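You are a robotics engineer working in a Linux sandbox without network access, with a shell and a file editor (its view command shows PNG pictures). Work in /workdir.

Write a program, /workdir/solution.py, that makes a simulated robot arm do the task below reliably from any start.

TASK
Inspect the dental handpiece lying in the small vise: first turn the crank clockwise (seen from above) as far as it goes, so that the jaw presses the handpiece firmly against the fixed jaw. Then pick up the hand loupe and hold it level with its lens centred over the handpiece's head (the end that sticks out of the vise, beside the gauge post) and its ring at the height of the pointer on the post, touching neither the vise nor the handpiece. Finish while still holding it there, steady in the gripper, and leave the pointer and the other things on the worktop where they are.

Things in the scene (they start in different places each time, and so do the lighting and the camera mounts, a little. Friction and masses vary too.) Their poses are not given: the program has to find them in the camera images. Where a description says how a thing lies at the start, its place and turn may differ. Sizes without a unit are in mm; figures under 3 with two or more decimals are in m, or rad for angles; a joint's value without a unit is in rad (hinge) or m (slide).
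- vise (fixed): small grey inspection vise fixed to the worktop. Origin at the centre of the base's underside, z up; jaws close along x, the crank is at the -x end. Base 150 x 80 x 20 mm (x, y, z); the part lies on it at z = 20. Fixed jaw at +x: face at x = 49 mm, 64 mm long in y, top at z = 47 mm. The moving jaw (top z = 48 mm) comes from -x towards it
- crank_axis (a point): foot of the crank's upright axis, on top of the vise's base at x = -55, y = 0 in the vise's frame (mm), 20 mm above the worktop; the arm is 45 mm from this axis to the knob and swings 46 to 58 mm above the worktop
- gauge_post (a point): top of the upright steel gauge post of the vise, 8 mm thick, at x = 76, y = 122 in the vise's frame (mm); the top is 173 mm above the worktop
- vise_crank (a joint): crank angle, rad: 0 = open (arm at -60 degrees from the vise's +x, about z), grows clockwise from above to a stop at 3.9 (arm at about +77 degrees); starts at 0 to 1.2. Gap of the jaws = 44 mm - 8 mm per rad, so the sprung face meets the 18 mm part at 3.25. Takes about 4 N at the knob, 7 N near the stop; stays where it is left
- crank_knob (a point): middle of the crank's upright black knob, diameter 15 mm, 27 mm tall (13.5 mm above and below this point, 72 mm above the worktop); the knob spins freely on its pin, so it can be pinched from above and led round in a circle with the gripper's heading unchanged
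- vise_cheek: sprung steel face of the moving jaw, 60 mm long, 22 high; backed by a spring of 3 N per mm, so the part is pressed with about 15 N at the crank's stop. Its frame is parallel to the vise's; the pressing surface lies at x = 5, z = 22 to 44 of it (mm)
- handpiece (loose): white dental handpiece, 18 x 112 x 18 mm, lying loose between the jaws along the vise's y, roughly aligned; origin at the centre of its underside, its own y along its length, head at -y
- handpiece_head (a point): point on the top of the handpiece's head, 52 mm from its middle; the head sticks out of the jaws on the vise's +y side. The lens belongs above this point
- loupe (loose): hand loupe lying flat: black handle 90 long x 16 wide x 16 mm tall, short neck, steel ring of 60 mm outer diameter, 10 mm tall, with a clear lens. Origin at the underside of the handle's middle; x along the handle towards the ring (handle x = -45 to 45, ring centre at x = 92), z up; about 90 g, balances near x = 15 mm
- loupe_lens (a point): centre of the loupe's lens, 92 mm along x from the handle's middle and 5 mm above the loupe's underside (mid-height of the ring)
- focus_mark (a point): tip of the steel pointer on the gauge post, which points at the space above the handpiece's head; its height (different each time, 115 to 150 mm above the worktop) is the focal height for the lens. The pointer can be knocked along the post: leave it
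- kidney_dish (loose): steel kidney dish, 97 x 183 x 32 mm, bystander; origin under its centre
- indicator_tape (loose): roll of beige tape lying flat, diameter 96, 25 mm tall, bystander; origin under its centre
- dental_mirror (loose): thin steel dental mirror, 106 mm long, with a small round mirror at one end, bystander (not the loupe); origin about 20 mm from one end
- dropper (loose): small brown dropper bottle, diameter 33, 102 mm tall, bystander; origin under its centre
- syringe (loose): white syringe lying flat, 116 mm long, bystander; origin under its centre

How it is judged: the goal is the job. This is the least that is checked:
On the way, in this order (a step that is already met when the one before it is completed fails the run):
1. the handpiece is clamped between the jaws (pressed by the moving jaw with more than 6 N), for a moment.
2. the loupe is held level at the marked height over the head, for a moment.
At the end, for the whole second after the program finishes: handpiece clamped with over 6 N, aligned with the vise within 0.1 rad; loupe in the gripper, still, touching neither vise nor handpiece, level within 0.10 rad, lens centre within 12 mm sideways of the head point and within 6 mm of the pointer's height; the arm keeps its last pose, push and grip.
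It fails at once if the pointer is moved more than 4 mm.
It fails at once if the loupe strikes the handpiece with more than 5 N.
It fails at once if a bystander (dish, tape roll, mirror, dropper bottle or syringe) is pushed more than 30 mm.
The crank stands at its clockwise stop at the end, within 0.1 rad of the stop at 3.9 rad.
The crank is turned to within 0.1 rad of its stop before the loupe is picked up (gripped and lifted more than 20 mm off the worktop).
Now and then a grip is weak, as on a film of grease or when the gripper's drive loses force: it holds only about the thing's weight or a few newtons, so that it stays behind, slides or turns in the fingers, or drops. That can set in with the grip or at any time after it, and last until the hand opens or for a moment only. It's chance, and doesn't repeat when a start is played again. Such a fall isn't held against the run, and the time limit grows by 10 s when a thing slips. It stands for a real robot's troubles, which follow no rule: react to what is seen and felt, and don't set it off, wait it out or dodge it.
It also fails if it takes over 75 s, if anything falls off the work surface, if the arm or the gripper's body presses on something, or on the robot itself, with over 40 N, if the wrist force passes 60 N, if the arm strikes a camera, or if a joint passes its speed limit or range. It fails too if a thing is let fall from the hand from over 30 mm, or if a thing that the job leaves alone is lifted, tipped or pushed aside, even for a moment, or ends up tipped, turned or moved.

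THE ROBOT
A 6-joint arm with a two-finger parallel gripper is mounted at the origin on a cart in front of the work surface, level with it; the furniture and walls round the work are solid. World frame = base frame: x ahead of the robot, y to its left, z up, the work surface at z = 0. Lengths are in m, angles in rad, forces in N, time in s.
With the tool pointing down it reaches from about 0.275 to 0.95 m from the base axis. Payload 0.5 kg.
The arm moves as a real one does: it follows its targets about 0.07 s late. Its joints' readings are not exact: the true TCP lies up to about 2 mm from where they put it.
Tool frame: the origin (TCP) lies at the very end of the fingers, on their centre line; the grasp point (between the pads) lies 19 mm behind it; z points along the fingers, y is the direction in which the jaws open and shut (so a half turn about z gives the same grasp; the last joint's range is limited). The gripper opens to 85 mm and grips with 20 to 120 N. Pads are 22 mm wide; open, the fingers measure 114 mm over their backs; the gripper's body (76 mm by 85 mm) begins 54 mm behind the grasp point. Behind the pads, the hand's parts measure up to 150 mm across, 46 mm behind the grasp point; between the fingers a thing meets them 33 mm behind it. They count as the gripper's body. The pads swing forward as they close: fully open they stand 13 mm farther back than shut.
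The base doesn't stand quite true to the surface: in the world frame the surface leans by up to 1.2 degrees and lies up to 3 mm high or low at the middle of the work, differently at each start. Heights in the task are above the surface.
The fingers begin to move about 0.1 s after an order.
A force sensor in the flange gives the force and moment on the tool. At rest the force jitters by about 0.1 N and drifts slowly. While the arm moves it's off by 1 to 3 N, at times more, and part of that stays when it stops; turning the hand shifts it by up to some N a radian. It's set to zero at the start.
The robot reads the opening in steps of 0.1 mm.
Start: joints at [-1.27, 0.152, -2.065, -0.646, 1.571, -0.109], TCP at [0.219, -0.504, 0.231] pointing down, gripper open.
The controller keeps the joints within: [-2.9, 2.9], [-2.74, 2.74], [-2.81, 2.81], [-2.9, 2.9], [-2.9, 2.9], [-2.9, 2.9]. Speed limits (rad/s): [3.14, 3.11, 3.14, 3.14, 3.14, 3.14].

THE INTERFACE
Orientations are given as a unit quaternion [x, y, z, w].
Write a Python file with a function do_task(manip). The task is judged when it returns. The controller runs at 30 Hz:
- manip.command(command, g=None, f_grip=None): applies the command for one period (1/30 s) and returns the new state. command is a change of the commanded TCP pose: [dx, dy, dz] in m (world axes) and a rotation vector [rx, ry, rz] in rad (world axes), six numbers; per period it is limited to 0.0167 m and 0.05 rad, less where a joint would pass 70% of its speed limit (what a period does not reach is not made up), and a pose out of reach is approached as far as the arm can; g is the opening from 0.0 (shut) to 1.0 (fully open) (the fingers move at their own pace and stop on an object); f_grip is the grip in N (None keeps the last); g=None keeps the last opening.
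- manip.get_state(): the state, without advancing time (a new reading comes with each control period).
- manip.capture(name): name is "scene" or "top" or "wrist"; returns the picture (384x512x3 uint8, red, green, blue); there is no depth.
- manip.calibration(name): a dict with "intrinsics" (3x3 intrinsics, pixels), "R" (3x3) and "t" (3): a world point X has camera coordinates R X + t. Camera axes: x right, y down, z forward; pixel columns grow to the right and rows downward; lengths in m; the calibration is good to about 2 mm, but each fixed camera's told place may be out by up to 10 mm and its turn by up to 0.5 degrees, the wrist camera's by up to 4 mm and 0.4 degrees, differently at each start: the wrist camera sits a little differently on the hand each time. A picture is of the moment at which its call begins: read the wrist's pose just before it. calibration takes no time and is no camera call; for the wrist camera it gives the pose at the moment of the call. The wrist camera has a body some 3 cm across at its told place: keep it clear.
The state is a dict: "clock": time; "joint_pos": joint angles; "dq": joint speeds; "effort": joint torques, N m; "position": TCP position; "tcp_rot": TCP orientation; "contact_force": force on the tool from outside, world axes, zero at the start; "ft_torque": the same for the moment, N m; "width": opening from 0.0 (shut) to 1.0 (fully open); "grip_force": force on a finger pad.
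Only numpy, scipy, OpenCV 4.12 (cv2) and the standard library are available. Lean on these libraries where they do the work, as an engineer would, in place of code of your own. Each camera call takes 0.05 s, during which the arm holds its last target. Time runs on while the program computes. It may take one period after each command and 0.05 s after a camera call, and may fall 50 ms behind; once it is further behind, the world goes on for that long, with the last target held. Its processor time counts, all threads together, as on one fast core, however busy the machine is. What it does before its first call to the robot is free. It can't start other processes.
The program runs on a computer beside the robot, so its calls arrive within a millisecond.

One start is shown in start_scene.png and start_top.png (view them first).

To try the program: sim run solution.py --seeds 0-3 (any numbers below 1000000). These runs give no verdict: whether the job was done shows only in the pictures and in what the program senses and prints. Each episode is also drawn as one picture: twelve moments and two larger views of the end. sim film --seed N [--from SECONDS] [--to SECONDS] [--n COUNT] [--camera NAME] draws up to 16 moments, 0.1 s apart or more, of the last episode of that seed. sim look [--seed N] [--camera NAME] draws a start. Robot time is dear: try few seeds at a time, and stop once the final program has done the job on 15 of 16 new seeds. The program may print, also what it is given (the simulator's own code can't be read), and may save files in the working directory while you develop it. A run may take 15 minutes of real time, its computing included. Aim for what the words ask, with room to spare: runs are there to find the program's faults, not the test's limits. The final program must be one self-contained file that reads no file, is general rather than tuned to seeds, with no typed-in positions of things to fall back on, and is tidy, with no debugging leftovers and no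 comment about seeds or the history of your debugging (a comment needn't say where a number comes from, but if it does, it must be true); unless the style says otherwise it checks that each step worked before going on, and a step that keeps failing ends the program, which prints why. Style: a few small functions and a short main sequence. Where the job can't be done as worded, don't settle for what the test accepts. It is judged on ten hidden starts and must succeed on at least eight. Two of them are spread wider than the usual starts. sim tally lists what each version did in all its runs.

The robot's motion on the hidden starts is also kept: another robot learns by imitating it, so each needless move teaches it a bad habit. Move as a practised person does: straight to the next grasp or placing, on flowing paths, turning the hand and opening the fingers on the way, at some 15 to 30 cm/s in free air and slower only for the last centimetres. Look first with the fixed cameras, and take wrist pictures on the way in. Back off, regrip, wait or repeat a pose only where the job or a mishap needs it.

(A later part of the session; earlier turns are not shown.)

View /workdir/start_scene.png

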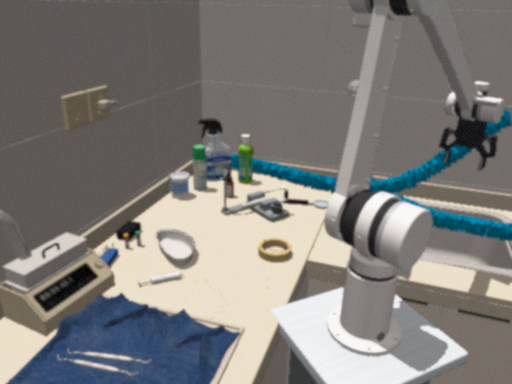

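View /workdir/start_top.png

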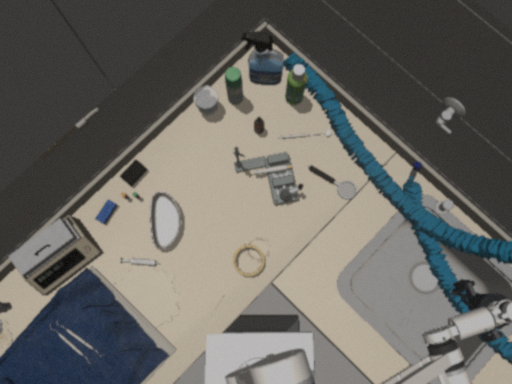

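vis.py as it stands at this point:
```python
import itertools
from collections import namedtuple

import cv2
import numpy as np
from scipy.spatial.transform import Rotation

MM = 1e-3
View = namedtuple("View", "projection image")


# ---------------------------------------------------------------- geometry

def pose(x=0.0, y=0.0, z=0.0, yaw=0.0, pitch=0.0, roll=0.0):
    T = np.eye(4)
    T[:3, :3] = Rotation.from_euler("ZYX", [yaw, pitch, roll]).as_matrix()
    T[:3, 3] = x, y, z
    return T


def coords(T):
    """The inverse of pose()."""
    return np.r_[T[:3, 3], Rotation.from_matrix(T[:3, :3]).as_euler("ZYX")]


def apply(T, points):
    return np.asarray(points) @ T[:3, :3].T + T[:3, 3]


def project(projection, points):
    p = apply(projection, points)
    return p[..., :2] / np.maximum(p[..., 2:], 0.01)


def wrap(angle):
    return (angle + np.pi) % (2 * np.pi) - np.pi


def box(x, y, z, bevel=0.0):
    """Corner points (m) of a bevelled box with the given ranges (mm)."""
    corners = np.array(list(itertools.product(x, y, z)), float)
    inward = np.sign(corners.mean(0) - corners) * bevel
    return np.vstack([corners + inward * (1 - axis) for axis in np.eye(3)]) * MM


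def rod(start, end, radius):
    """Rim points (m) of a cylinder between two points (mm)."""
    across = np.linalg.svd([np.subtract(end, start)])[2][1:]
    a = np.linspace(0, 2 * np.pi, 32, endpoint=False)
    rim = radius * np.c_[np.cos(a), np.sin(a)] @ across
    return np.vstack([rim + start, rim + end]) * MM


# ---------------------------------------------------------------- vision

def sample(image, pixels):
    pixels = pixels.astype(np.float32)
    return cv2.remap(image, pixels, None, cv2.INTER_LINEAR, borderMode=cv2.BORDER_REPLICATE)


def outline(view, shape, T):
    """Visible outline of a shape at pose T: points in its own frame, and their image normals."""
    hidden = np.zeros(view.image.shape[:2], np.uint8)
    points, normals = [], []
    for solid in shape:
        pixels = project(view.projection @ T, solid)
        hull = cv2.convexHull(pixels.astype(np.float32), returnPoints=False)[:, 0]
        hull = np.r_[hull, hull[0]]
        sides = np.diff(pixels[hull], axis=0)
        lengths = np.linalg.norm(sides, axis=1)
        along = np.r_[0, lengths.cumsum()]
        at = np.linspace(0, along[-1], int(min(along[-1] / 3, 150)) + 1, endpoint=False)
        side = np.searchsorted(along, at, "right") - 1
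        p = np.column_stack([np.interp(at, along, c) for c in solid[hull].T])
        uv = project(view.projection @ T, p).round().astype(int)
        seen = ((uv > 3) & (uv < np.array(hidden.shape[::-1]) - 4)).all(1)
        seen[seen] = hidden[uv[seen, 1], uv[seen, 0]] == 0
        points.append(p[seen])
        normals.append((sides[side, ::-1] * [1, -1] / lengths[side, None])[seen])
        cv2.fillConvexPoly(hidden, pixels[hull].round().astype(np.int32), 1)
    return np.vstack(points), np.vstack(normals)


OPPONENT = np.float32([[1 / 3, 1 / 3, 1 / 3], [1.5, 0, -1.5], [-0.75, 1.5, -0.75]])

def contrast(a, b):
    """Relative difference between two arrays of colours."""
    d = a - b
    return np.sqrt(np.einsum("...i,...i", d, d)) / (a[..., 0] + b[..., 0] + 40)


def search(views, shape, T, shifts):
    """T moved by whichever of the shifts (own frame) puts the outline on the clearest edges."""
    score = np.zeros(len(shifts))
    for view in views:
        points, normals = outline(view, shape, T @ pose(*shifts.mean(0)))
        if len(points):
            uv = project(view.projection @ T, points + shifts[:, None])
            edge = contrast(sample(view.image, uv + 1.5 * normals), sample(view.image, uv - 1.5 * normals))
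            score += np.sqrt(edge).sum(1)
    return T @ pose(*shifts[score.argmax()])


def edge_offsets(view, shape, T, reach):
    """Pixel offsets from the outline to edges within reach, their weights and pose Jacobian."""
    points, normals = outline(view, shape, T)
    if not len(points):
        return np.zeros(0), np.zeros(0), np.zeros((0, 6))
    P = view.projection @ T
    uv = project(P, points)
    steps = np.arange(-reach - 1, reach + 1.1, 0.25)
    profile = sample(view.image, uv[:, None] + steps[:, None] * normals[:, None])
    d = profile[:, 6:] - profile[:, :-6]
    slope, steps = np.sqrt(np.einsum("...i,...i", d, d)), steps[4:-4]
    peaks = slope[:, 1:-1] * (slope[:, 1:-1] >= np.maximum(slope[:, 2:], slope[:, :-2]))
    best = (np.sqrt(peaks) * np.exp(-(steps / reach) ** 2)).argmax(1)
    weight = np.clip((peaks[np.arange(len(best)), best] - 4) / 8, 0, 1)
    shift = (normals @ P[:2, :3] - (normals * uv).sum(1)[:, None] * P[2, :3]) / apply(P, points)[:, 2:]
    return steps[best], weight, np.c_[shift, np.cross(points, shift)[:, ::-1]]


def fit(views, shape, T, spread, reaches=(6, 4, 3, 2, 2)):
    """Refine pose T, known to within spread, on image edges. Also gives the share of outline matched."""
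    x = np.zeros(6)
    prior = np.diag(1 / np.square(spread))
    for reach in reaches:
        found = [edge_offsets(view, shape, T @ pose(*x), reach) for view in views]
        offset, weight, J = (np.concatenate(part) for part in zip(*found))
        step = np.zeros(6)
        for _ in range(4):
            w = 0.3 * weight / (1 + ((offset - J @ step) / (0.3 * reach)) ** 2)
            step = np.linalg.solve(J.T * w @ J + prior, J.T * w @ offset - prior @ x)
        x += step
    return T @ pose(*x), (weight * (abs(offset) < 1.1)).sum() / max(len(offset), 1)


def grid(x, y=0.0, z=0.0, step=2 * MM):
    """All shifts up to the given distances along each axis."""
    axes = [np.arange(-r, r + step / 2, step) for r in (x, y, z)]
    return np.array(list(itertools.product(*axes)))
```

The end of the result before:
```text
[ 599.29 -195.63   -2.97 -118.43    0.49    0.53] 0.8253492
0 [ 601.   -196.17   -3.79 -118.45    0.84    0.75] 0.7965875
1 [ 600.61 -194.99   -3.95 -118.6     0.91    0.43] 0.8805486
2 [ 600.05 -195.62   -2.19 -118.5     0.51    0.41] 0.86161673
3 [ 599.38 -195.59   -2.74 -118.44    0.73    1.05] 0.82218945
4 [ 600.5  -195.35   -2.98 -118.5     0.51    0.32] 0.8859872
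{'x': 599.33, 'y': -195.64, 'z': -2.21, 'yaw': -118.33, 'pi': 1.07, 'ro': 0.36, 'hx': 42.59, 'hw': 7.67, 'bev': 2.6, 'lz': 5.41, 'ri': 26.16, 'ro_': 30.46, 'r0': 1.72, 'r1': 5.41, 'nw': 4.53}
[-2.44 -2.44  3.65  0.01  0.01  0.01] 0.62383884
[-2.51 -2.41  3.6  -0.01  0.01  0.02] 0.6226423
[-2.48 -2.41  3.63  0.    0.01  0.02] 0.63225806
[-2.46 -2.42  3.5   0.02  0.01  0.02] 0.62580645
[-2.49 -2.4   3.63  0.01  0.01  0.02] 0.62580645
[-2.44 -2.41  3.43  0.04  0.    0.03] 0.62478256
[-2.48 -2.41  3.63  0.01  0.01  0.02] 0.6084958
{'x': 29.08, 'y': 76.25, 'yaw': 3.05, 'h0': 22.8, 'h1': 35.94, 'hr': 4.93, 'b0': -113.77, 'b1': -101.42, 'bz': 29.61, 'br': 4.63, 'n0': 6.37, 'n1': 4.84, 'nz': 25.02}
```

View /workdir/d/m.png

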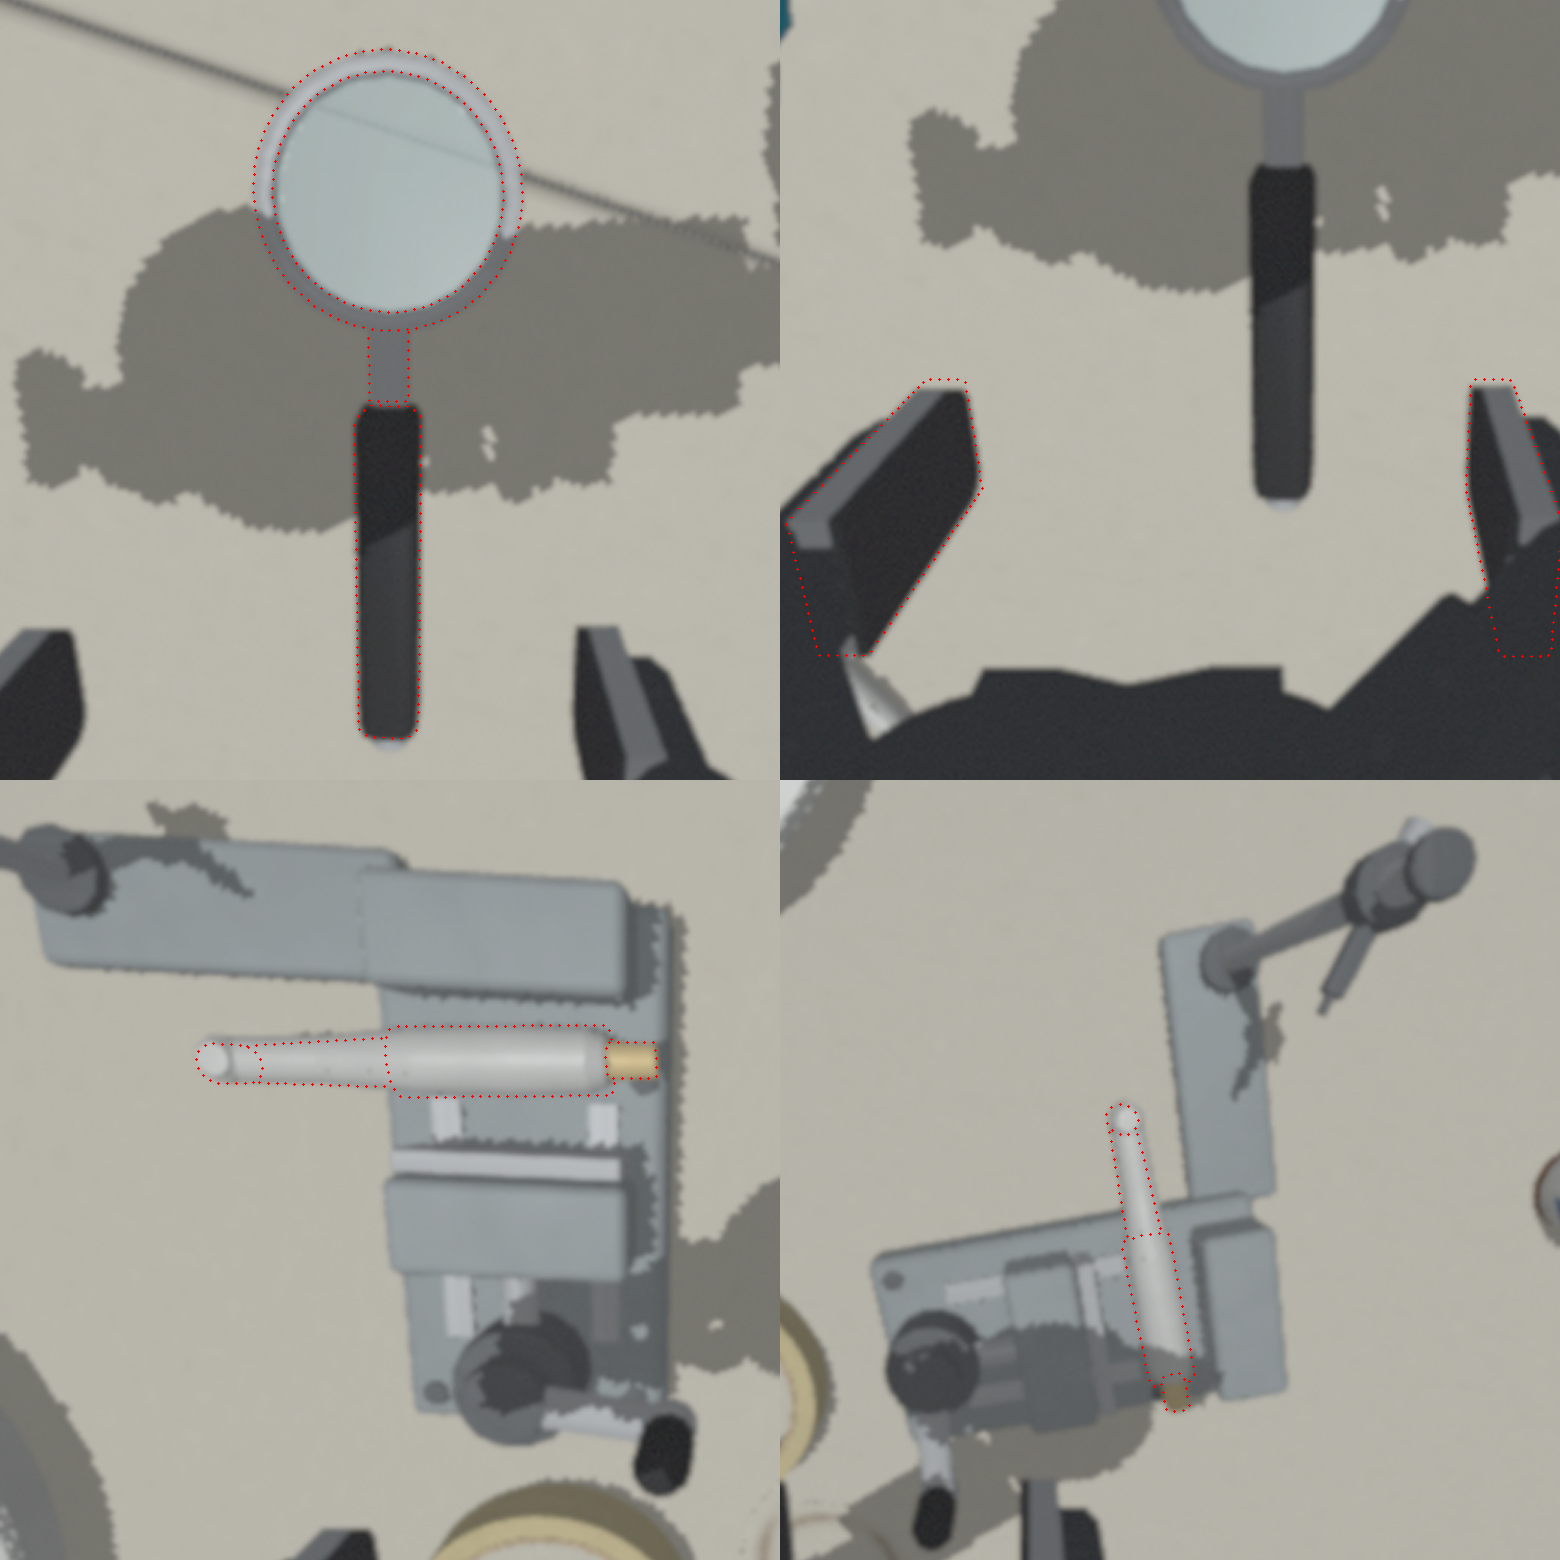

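```bash
cd /workdir; cat > head.py <<'E'
"""Clamp the handpiece with the vise's crank, then hold the loupe over its head.

The top camera finds the vise and the loupe roughly. Wrist pictures taken on the
way fix their poses, by fitting the outlines of simple solids to image edges.
Poses are 4x4 matrices. The hand frame is the tool frame turned z-up: its origin
is the TCP and the wrist camera sits on its +x side.
"""
import itertools
from collections import namedtuple

import cv2
import numpy as np
from scipy.spatial.transform import Rotation

MM = 1e-3
DT = 1 / 30
View = namedtuple("View", "projection image")


class Failure(Exception):
    """A step could not be completed."""


# ---------------------------------------------------------------- geometry

def pose(x=0.0, y=0.0, z=0.0, yaw=0.0, pitch=0.0, roll=0.0):
    T = np.eye(4)
    T[:3, :3] = Rotation.from_euler("ZYX", [yaw, pitch, roll]).as_matrix()
    T[:3, 3] = x, y, z
    return T


def coords(T):
    """The inverse of pose()."""
    return np.r_[T[:3, 3], Rotation.from_matrix(T[:3, :3]).as_euler("ZYX")]


def relative(frame, T):
    return np.linalg.solve(frame, T)


def apply(T, points):
    return np.asarray(points) @ T[:3, :3].T + T[:3, 3]


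def project(projection, points):
    p = apply(projection, points)
    return p[..., :2] / np.maximum(p[..., 2:], 0.01)


def wrap(angle):
    return (angle + np.pi) % (2 * np.pi) - np.pi


def grid(x=0.0, y=0.0, z=0.0, step=MM):
    """All shifts up to the given distance along each axis."""
    return np.array(list(itertools.product(*(np.arange(-r, r + step / 2, step) for r in (x, y, z)))))


def box(x, y, z, bevel=0.0):
    """Corner points (m) of a bevelled box with the given ranges (mm)."""
    corners = np.array(list(itertools.product(x, y, z)), float)
    inward = np.sign(corners.mean(0) - corners) * bevel
    return np.vstack([corners + inward * (1 - axis) for axis in np.eye(3)]) * MM


def rod(start, end, radius, end_radius=None):
    """Rim points (m) of a cylinder or cone between two points (mm)."""
    a = np.linspace(0, 2 * np.pi, 32, endpoint=False)
    rim = np.c_[np.cos(a), np.sin(a)] @ np.linalg.svd([np.subtract(end, start)])[2][1:]
    return np.vstack([radius * rim + start, (end_radius or radius) * rim + end]) * MM


def upright(x, y, z, radius):
    return rod((x, y, z[0]), (x, y, z[1]), radius)


# A shape is a list of convex solids, of which the earlier ones hide the later ones.
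VISE_BED = [box((-75, 75), (-40, 40), (0, 20), 2.5), box((53, 87), (36, 135), (0, 12), 2.5)]
VISE = [upright(76, 122, (170, 173), 5.9), upright(76, 122, (17, 170), 4), upright(76, 122, (12, 17), 10.6),
        upright(-55, 0, (20, 45.5), 17.4), box((49, 75), (-32, 32), (20, 47), 2.5), *VISE_BED]
KNOB = [upright(0, 0, (-13.5, 13.5), 7.5)]
POINTER = [upright(-26, 0, (-4.2, 4.2), 7.7), rod((-26, 0, 0), (-4.3, 0, 0), 2.6),
           rod((-5, 0, 0), (0, 0, 0), 1.1)]  # origin at the tip
HANDPIECE = [upright(0, 0, (-12, -1), 5), rod((0, -114, -8.5), (0, -101.5, -8.5), 4.6),
             np.vstack([rod((0, -100, -9), (0, -60, -9), 8.5),
                        rod((0, -60, -9), (0, 0, -9), 8.5, 4.6)])]  # origin at the head point
LOUPE = [box((-45, 43), (-7.7, 7.7), (0, 16), 2.6), upright(92, 0, (5.3, 5.5), 26),
         upright(92, 0, (3, 6), 30.3), box((43, 63), (-4.5, 4.5), (2, 8))]
OPEN_PADS = [np.vstack([box((-11, 11), y, (17, 50)), box((-6, 6), y, (13, 17))])
             for y in ((-49.5, -42.5), (42.5, 49.5))]


# ---------------------------------------------------------------- vision

def make_view(calibration, picture):
    """The image channels are brightness, red against blue, and green against the other two."""
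    channels = np.float32([[1 / 3, 1 / 3, 1 / 3], [1.5, 0, -1.5], [-0.75, 1.5, -0.75]])
    image = cv2.GaussianBlur(cv2.transform(picture.astype(np.float32), channels), (3, 3), 0.6)
    return View(calibration["intrinsics"] @ np.c_[calibration["R"], calibration["t"]], image)


def sample(image, pixels):
    return cv2.remap(image, pixels.astype(np.float32), None, cv2.INTER_LINEAR, borderMode=cv2.BORDER_REPLICATE)


def find_dark(view, shape, height, shades):
    """Pose and score (0 to 1) of the best match for a dark shape lying on the light worktop within reach.

    shades are the brightnesses, as shares of the worktop's, that count as wholly dark and wholly light.
    """
    cell, half = 4 * MM, 46
    x, y = np.meshgrid(np.arange(0.2, 0.95, cell), np.arange(-0.55, 0.55, cell))
    plan = sample(view.image, project(view.projection, np.dstack([x, y, np.full_like(x, height)])))
    light = plan[..., 0] + np.maximum(-plan[..., 1], 0) / 3
    dark = np.interp(light / np.percentile(light, 70), shades, (1, 0)).astype(np.float32)
    matches = []
    for yaw in np.radians(np.arange(-180, 180, 6)):
        inside = np.zeros((2 * half + 1,) * 2, np.float32)
        for solid in shape:
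            corners = (apply(pose(yaw=yaw), solid)[:, :2] / cell + half) * 16
            cv2.fillConvexPoly(inside, cv2.convexHull(corners.astype(np.int32)), 1, shift=4)
        around = cv2.dilate(inside, np.ones((7, 7))) - inside
        _, score, _, (i, j) = cv2.minMaxLoc(cv2.filter2D(dark, -1, inside / inside.sum() - around / around.sum()))
        matches.append((pose(x[j, i], y[j, i], 0, yaw), score))
    return max(matches, key=lambda match: match[1])


def outline(view, shape, T):
    """Visible outline of a shape at pose T: points in its own frame, and their normals in the image."""
    hidden = np.zeros(view.image.shape[:2], np.uint8)
    points, normals = [], []
    for solid in shape:
        pixels = project(view.projection @ T, solid)
        hull = cv2.convexHull(pixels.astype(np.float32), returnPoints=False)[:, 0]
        hull = np.append(hull, hull[0])
        sides = np.diff(pixels[hull], axis=0)
        lengths = np.linalg.norm(sides, axis=1)
        along = np.append(0, lengths.cumsum())
        at = np.linspace(0, along[-1], int(min(along[-1] / 3, 150)) + 1, endpoint=False)
        side = np.searchsorted(along, at, "right") - 1
        p = np.column_stack([np.interp(at, along, c) for c in solid[hull].T])
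        uv = project(view.projection @ T, p).round().astype(int)
        seen = ((uv > 3) & (uv < np.array(hidden.shape[::-1]) - 4)).all(1)
        seen[seen] = hidden[uv[seen, 1], uv[seen, 0]] == 0
        points.append(p[seen])
        normals.append((sides[side, ::-1] * [1, -1] / lengths[side, None])[seen])
        cv2.fillConvexPoly(hidden, pixels[hull].round().astype(np.int32), 1)
    return np.vstack(points), np.vstack(normals)


def search(views, shape, T, shifts):
    """T moved by whichever shift (in its own frame) puts the outline on the clearest edges, and that score."""
    score = np.zeros(len(shifts))
    for view in views:
        points, normals = outline(view, shape, T @ pose(*shifts.mean(0)))
        if len(points):
            uv = project(view.projection @ T, points + shifts[:, None])
            a, b = sample(view.image, uv + 1.5 * normals), sample(view.image, uv - 1.5 * normals)
            contrast = np.sqrt(np.einsum("ijk,ijk->ij", a - b, a - b)) / (a[..., 0] + b[..., 0] + 40)
            score += np.sqrt(contrast).sum(1)
    return T @ pose(*shifts[score.argmax()]), score.max()


def edge_offsets(view, shape, T, reach):
    """Pixel offsets from the outline to edges within reach, their weights, and their derivatives by pose."""
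    points, normals = outline(view, shape, T)
    if not len(points):
        return np.zeros(0), np.zeros(0), np.zeros((0, 6))
    P = view.projection @ T
    uv = project(P, points)
    steps = np.arange(-reach - 1, reach + 1.1, 0.25)
    profile = sample(view.image, uv[:, None] + steps[:, None] * normals[:, None])
    change = profile[:, 6:] - profile[:, :-6]
    slope, steps = np.sqrt(np.einsum("ijk,ijk->ij", change, change)), steps[4:-4]
    peaks = slope[:, 1:-1] * (slope[:, 1:-1] >= np.maximum(slope[:, 2:], slope[:, :-2]))
    best = (np.sqrt(peaks) * np.exp(-(steps / reach) ** 2)).argmax(1)
    weight = np.clip((peaks[np.arange(len(best)), best] - 4) / 8, 0, 1)
    by_shift = (normals @ P[:2, :3] - (normals * uv).sum(1)[:, None] * P[2, :3]) / apply(P, points)[:, 2:]
    return steps[best], weight, np.c_[by_shift, np.cross(points, by_shift)[:, ::-1]]


def fit(views, shape, T, spread, reaches=(6, 4, 3, 2, 2)):
    """Pose T, known to within spread, refined on image edges, and the share of the outline that matches."""
    x = np.zeros(6)
    prior = np.diag(1 / np.square(spread))
    for reach in reaches:
        found = [edge_offsets(view, shape, T @ pose(*x), reach) for view in views]
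        offset, weight, J = (np.concatenate(part) for part in zip(*found))
        step = np.zeros(6)
        for _ in range(4):
            w = 0.3 * weight / (1 + ((offset - J @ step) / (0.3 * reach)) ** 2)
            step = np.linalg.solve(J.T * w @ J + prior, J.T * w @ offset - prior @ x)
        x += step
    return T @ pose(*x), (weight * (abs(offset) < 1.1)).sum() / max(len(offset), 1)


def spot_loupe(view):
    """Rough pose and score of the loupe: a black bar with a ring at one end."""
    handle, score = find_dark(view, LOUPE[:1], 0.010, (0.3, 0.55))
    handle, _ = fit([view], LOUPE[:1], handle, (0.004, 0.004, 1e-4, 0.1, 1e-4, 1e-4), (3, 2))
    ends = [search([view], LOUPE[2:], handle @ pose(yaw=yaw), grid(0.003, 0.003, step=0.003)) for yaw in (0, np.pi)]
    return max(ends, key=lambda end: end[1])[0], score
E
cat > tc.py <<'E'
from head import *
import pickle,glob,time
cv2.setNumThreads(1)
c=pickle.load(open(glob.glob('d/cap_*')[0],'rb'))['top'][0]
ims=[];S=[]
for f in sorted(glob.glob('d/top/*'),key=lambda f:int(f[6:-4])):
    im=cv2.imread(f);v=make_view(c,im[...,::-1]);t=time.time()
    T,s=find_dark(v,VISE_BED,.02,(.75,.95));Lp,s2=spot_loupe(v);t=time.time()-t
    r=search([v],LOUPE[2:],Lp,grid(.003,.003,step=.003))[1]/search([v],LOUPE[2:],Lp@pose(yaw=np.pi),grid(.003,.003,step=.003))[1]
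    S.append([s,s2,r,t,*coords(T)[[0,1,3]],*coords(Lp)[[0,1,3]]])
    for sh,X in((VISE_BED,T),(LOUPE[2:],Lp)):
        for u in project(v.projection@X,outline(v,sh,X)[0]).round().astype(int): im[u[1],u[0]]=(0,0,255)
    im=im[105:255,175:395].copy();cv2.putText(im,f'{f[6:-4]} {s:.2f} {s2:.2f} {r:.2f}',(2,145),0,.45,(255,0,0));ims.append(im)
ims+=[ims[0]*0]*(-len(ims)%9)
cv2.imwrite('d/m.png',np.vstack([np.hstack(ims[i:i+9]) for i in range(0,len(ims),9)]))
print(np.min(S,0).round(2),np.max(S,0).round(2))
E
python tc.py
```

View /workdir/d/m.png

```text
[ 0.42  0.45  0.86  0.28  0.23 -0.09 -2.83  0.2  -0.53 -2.81] [0.78 0.85 3.28 0.3  0.85 0.24 3.04 0.95 0.52 2.74]
```

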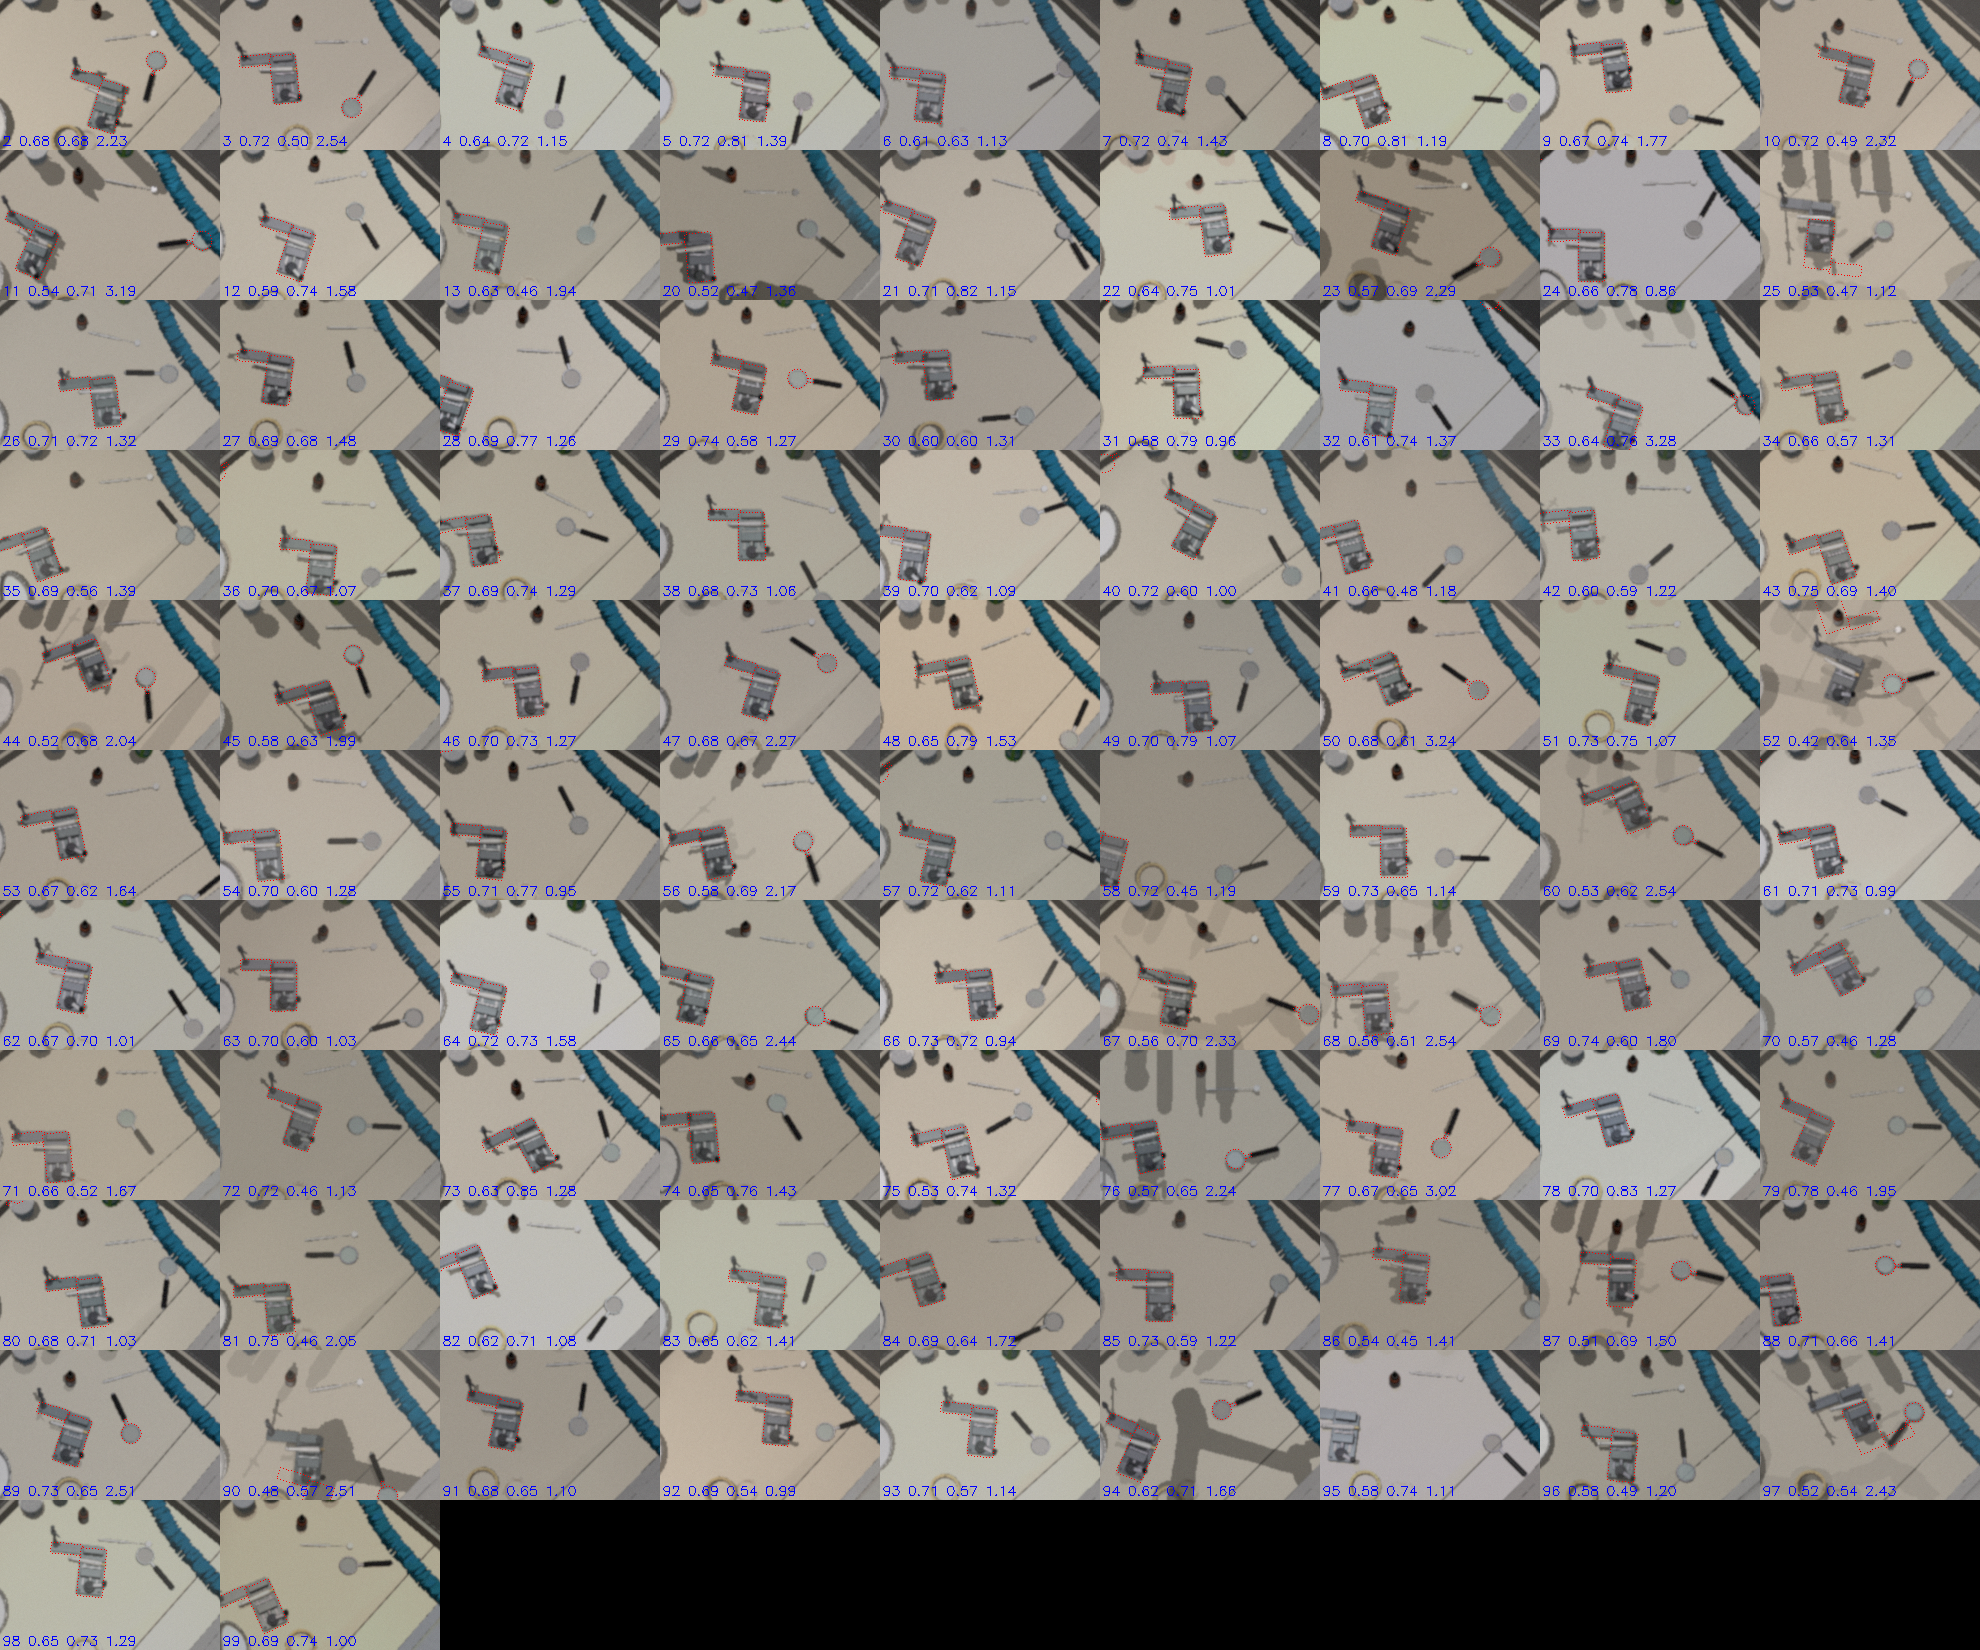

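```bash
cd /workdir; python - <<'E'
s=open('head.py').read()
a=s.index('def find_dark');b=s.index('def outline')
s=s[:a]+s[b:]
a=s.index('def search');b=s.index('def edge_offsets')
s=s[:a]+'''def contrast(image, pixels, directions):
    a, b = sample(image, pixels + 1.5 * directions), sample(image, pixels - 1.5 * directions)
    return np.sqrt(np.sqrt(np.einsum("ijk,ijk->ij", a - b, a - b)) / (a[..., 0] + b[..., 0] + 40))


def search(views, shape, T, shifts):
    """Edge score of the best of the shifts (in the shape's frame), and T moved by it."""
    score = np.zeros(len(shifts))
    for view in views:
        points, normals = outline(view, shape, T @ pose(*shifts.mean(0)))
        if len(points):
            uv = project(view.projection @ T, points + shifts[:, None])
            tangents = normals[:, ::-1] * [1, -1]
            score += (contrast(view.image, uv, normals) - contrast(view.image, uv, tangents)).sum(1)
    return Match(T @ pose(*shifts[score.argmax()]), score.max())


'''+s[b:]
s=s.replace('View = namedtuple("View", "projection image")','View = namedtuple("View", "projection image")\nMatch = namedtuple("Match", "pose score")')
s=s.replace("return T @ pose(*x), (weight * (abs(offset) < 1.1)).sum() / max(len(offset), 1)","return Match(T @ pose(*x), (weight * (abs(offset) < 1.1)).sum() / max(len(offset), 1))")
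s=s[:s.index('def spot_loupe')]+'''def best(matches):
    return max(matches, key=lambda match: match.score, default=Match(None, 0.0))


def plan_view(view, height, cell):
    """Places on the worktop within reach, and their brightness as a share of the bare worktop's."""
    places = np.stack(np.meshgrid(np.arange(0.2, 0.95, cell), np.arange(-0.55, 0.55, cell), height), -1)[:, :, 0]
    colours = sample(view.image, project(view.projection, places))
    light = colours[..., 0] + np.maximum(-colours[..., 1], 0) / 3  # deep blue does not count as dark
    return places[..., :2], light / np.percentile(light, 70)


def spot_vise(view):
    """Rough pose of the vise: of the best dark L at each heading, the one with the clearest outline."""
    cell, half = 5 * MM, 37
    places, light = plan_view(view, 0.02, cell)
    dark = np.interp(light, (0.75, 0.95), (1, 0)).astype(np.float32)
    matches = []
    for yaw in np.radians(np.arange(-180, 180, 6)):
        inside = np.zeros((2 * half + 1,) * 2, np.float32)
        for solid in VISE_BED:
            corners = apply(pose(yaw=yaw), solid)[:, :2] / cell + half
            cv2.fillConvexPoly(inside, cv2.convexHull(corners.round().astype(np.int32)), 1)
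        around = cv2.dilate(inside, np.ones((5, 5))) - inside
        response = cv2.filter2D(dark, -1, inside / inside.sum() - around / around.sum())
        guess = pose(*places.reshape(-1, 2)[response.argmax()], yaw=yaw)
        matches.append(search([view], VISE, guess, grid(0.016, 0.016, step=0.004)))
    return fit([view], VISE, best(matches).pose, LYING_FLAT, (3, 2, 2))


def spot_loupe(view):
    """Rough pose of the loupe: of all dark bars, the one that best shows a ring at one end."""
    places, light = plan_view(view, 0.01, 2 * MM)
    matches = []
    for level in np.arange(0.2, 0.7, 0.08):
        for blob in cv2.findContours(np.uint8(light < level), cv2.RETR_LIST, cv2.CHAIN_APPROX_SIMPLE)[0]:
            centre, size, angle = cv2.minAreaRect(np.float32(places[blob[:, 0, 1], blob[:, 0, 0]]))
            if 0.008 < min(size) < 0.030 and 0.045 < max(size) < 0.110:
                yaw = np.radians(angle + 90 * (size[1] > size[0]))
                matches += [search([view], LOUPE, pose(*centre, yaw=yaw + turn), grid(0.024, 0.003, step=0.003))
                            for turn in (0, np.pi)]
    return fit([view], LOUPE, best(matches).pose, LYING_FLAT, (3, 2, 2)) if matches else best(matches)
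'''
s=s.replace("    best = (np.sqrt(peaks)","    pick = (np.sqrt(peaks)").replace("len(best)), best]","len(pick)), pick]").replace("steps[best]","steps[pick]")
s=s.replace('''(42.5, 49.5))]
''','''(42.5, 49.5))]

# How far a pose may be off before a fit: x, y, z, yaw, pitch, roll.
LYING_FLAT = (0.01, 0.01, 1e-4, 0.1, 1e-4, 1e-4)
''')
open('head.py','w').write(s)
t=open('tc.py').read()
t=t.replace("find_dark(v,VISE_BED,.02,(.75,.95))","spot_vise(v)")
t=t.replace(t[t.index("    r=search"):t.index("    S.append")],"    r=search([v],LOUPE,Lp,grid())[1]\n")
open('tc.py','w').write(t)
E
python tc.py
```

View /workdir/d/m.png

```text
[ 0.42  0.53  6.32  0.2   0.47 -0.11 -0.5   0.44 -0.45 -3.06] [ 0.91  0.95 19.26  0.26  0.96  0.24  0.47  0.73 -0.04  2.97]
```

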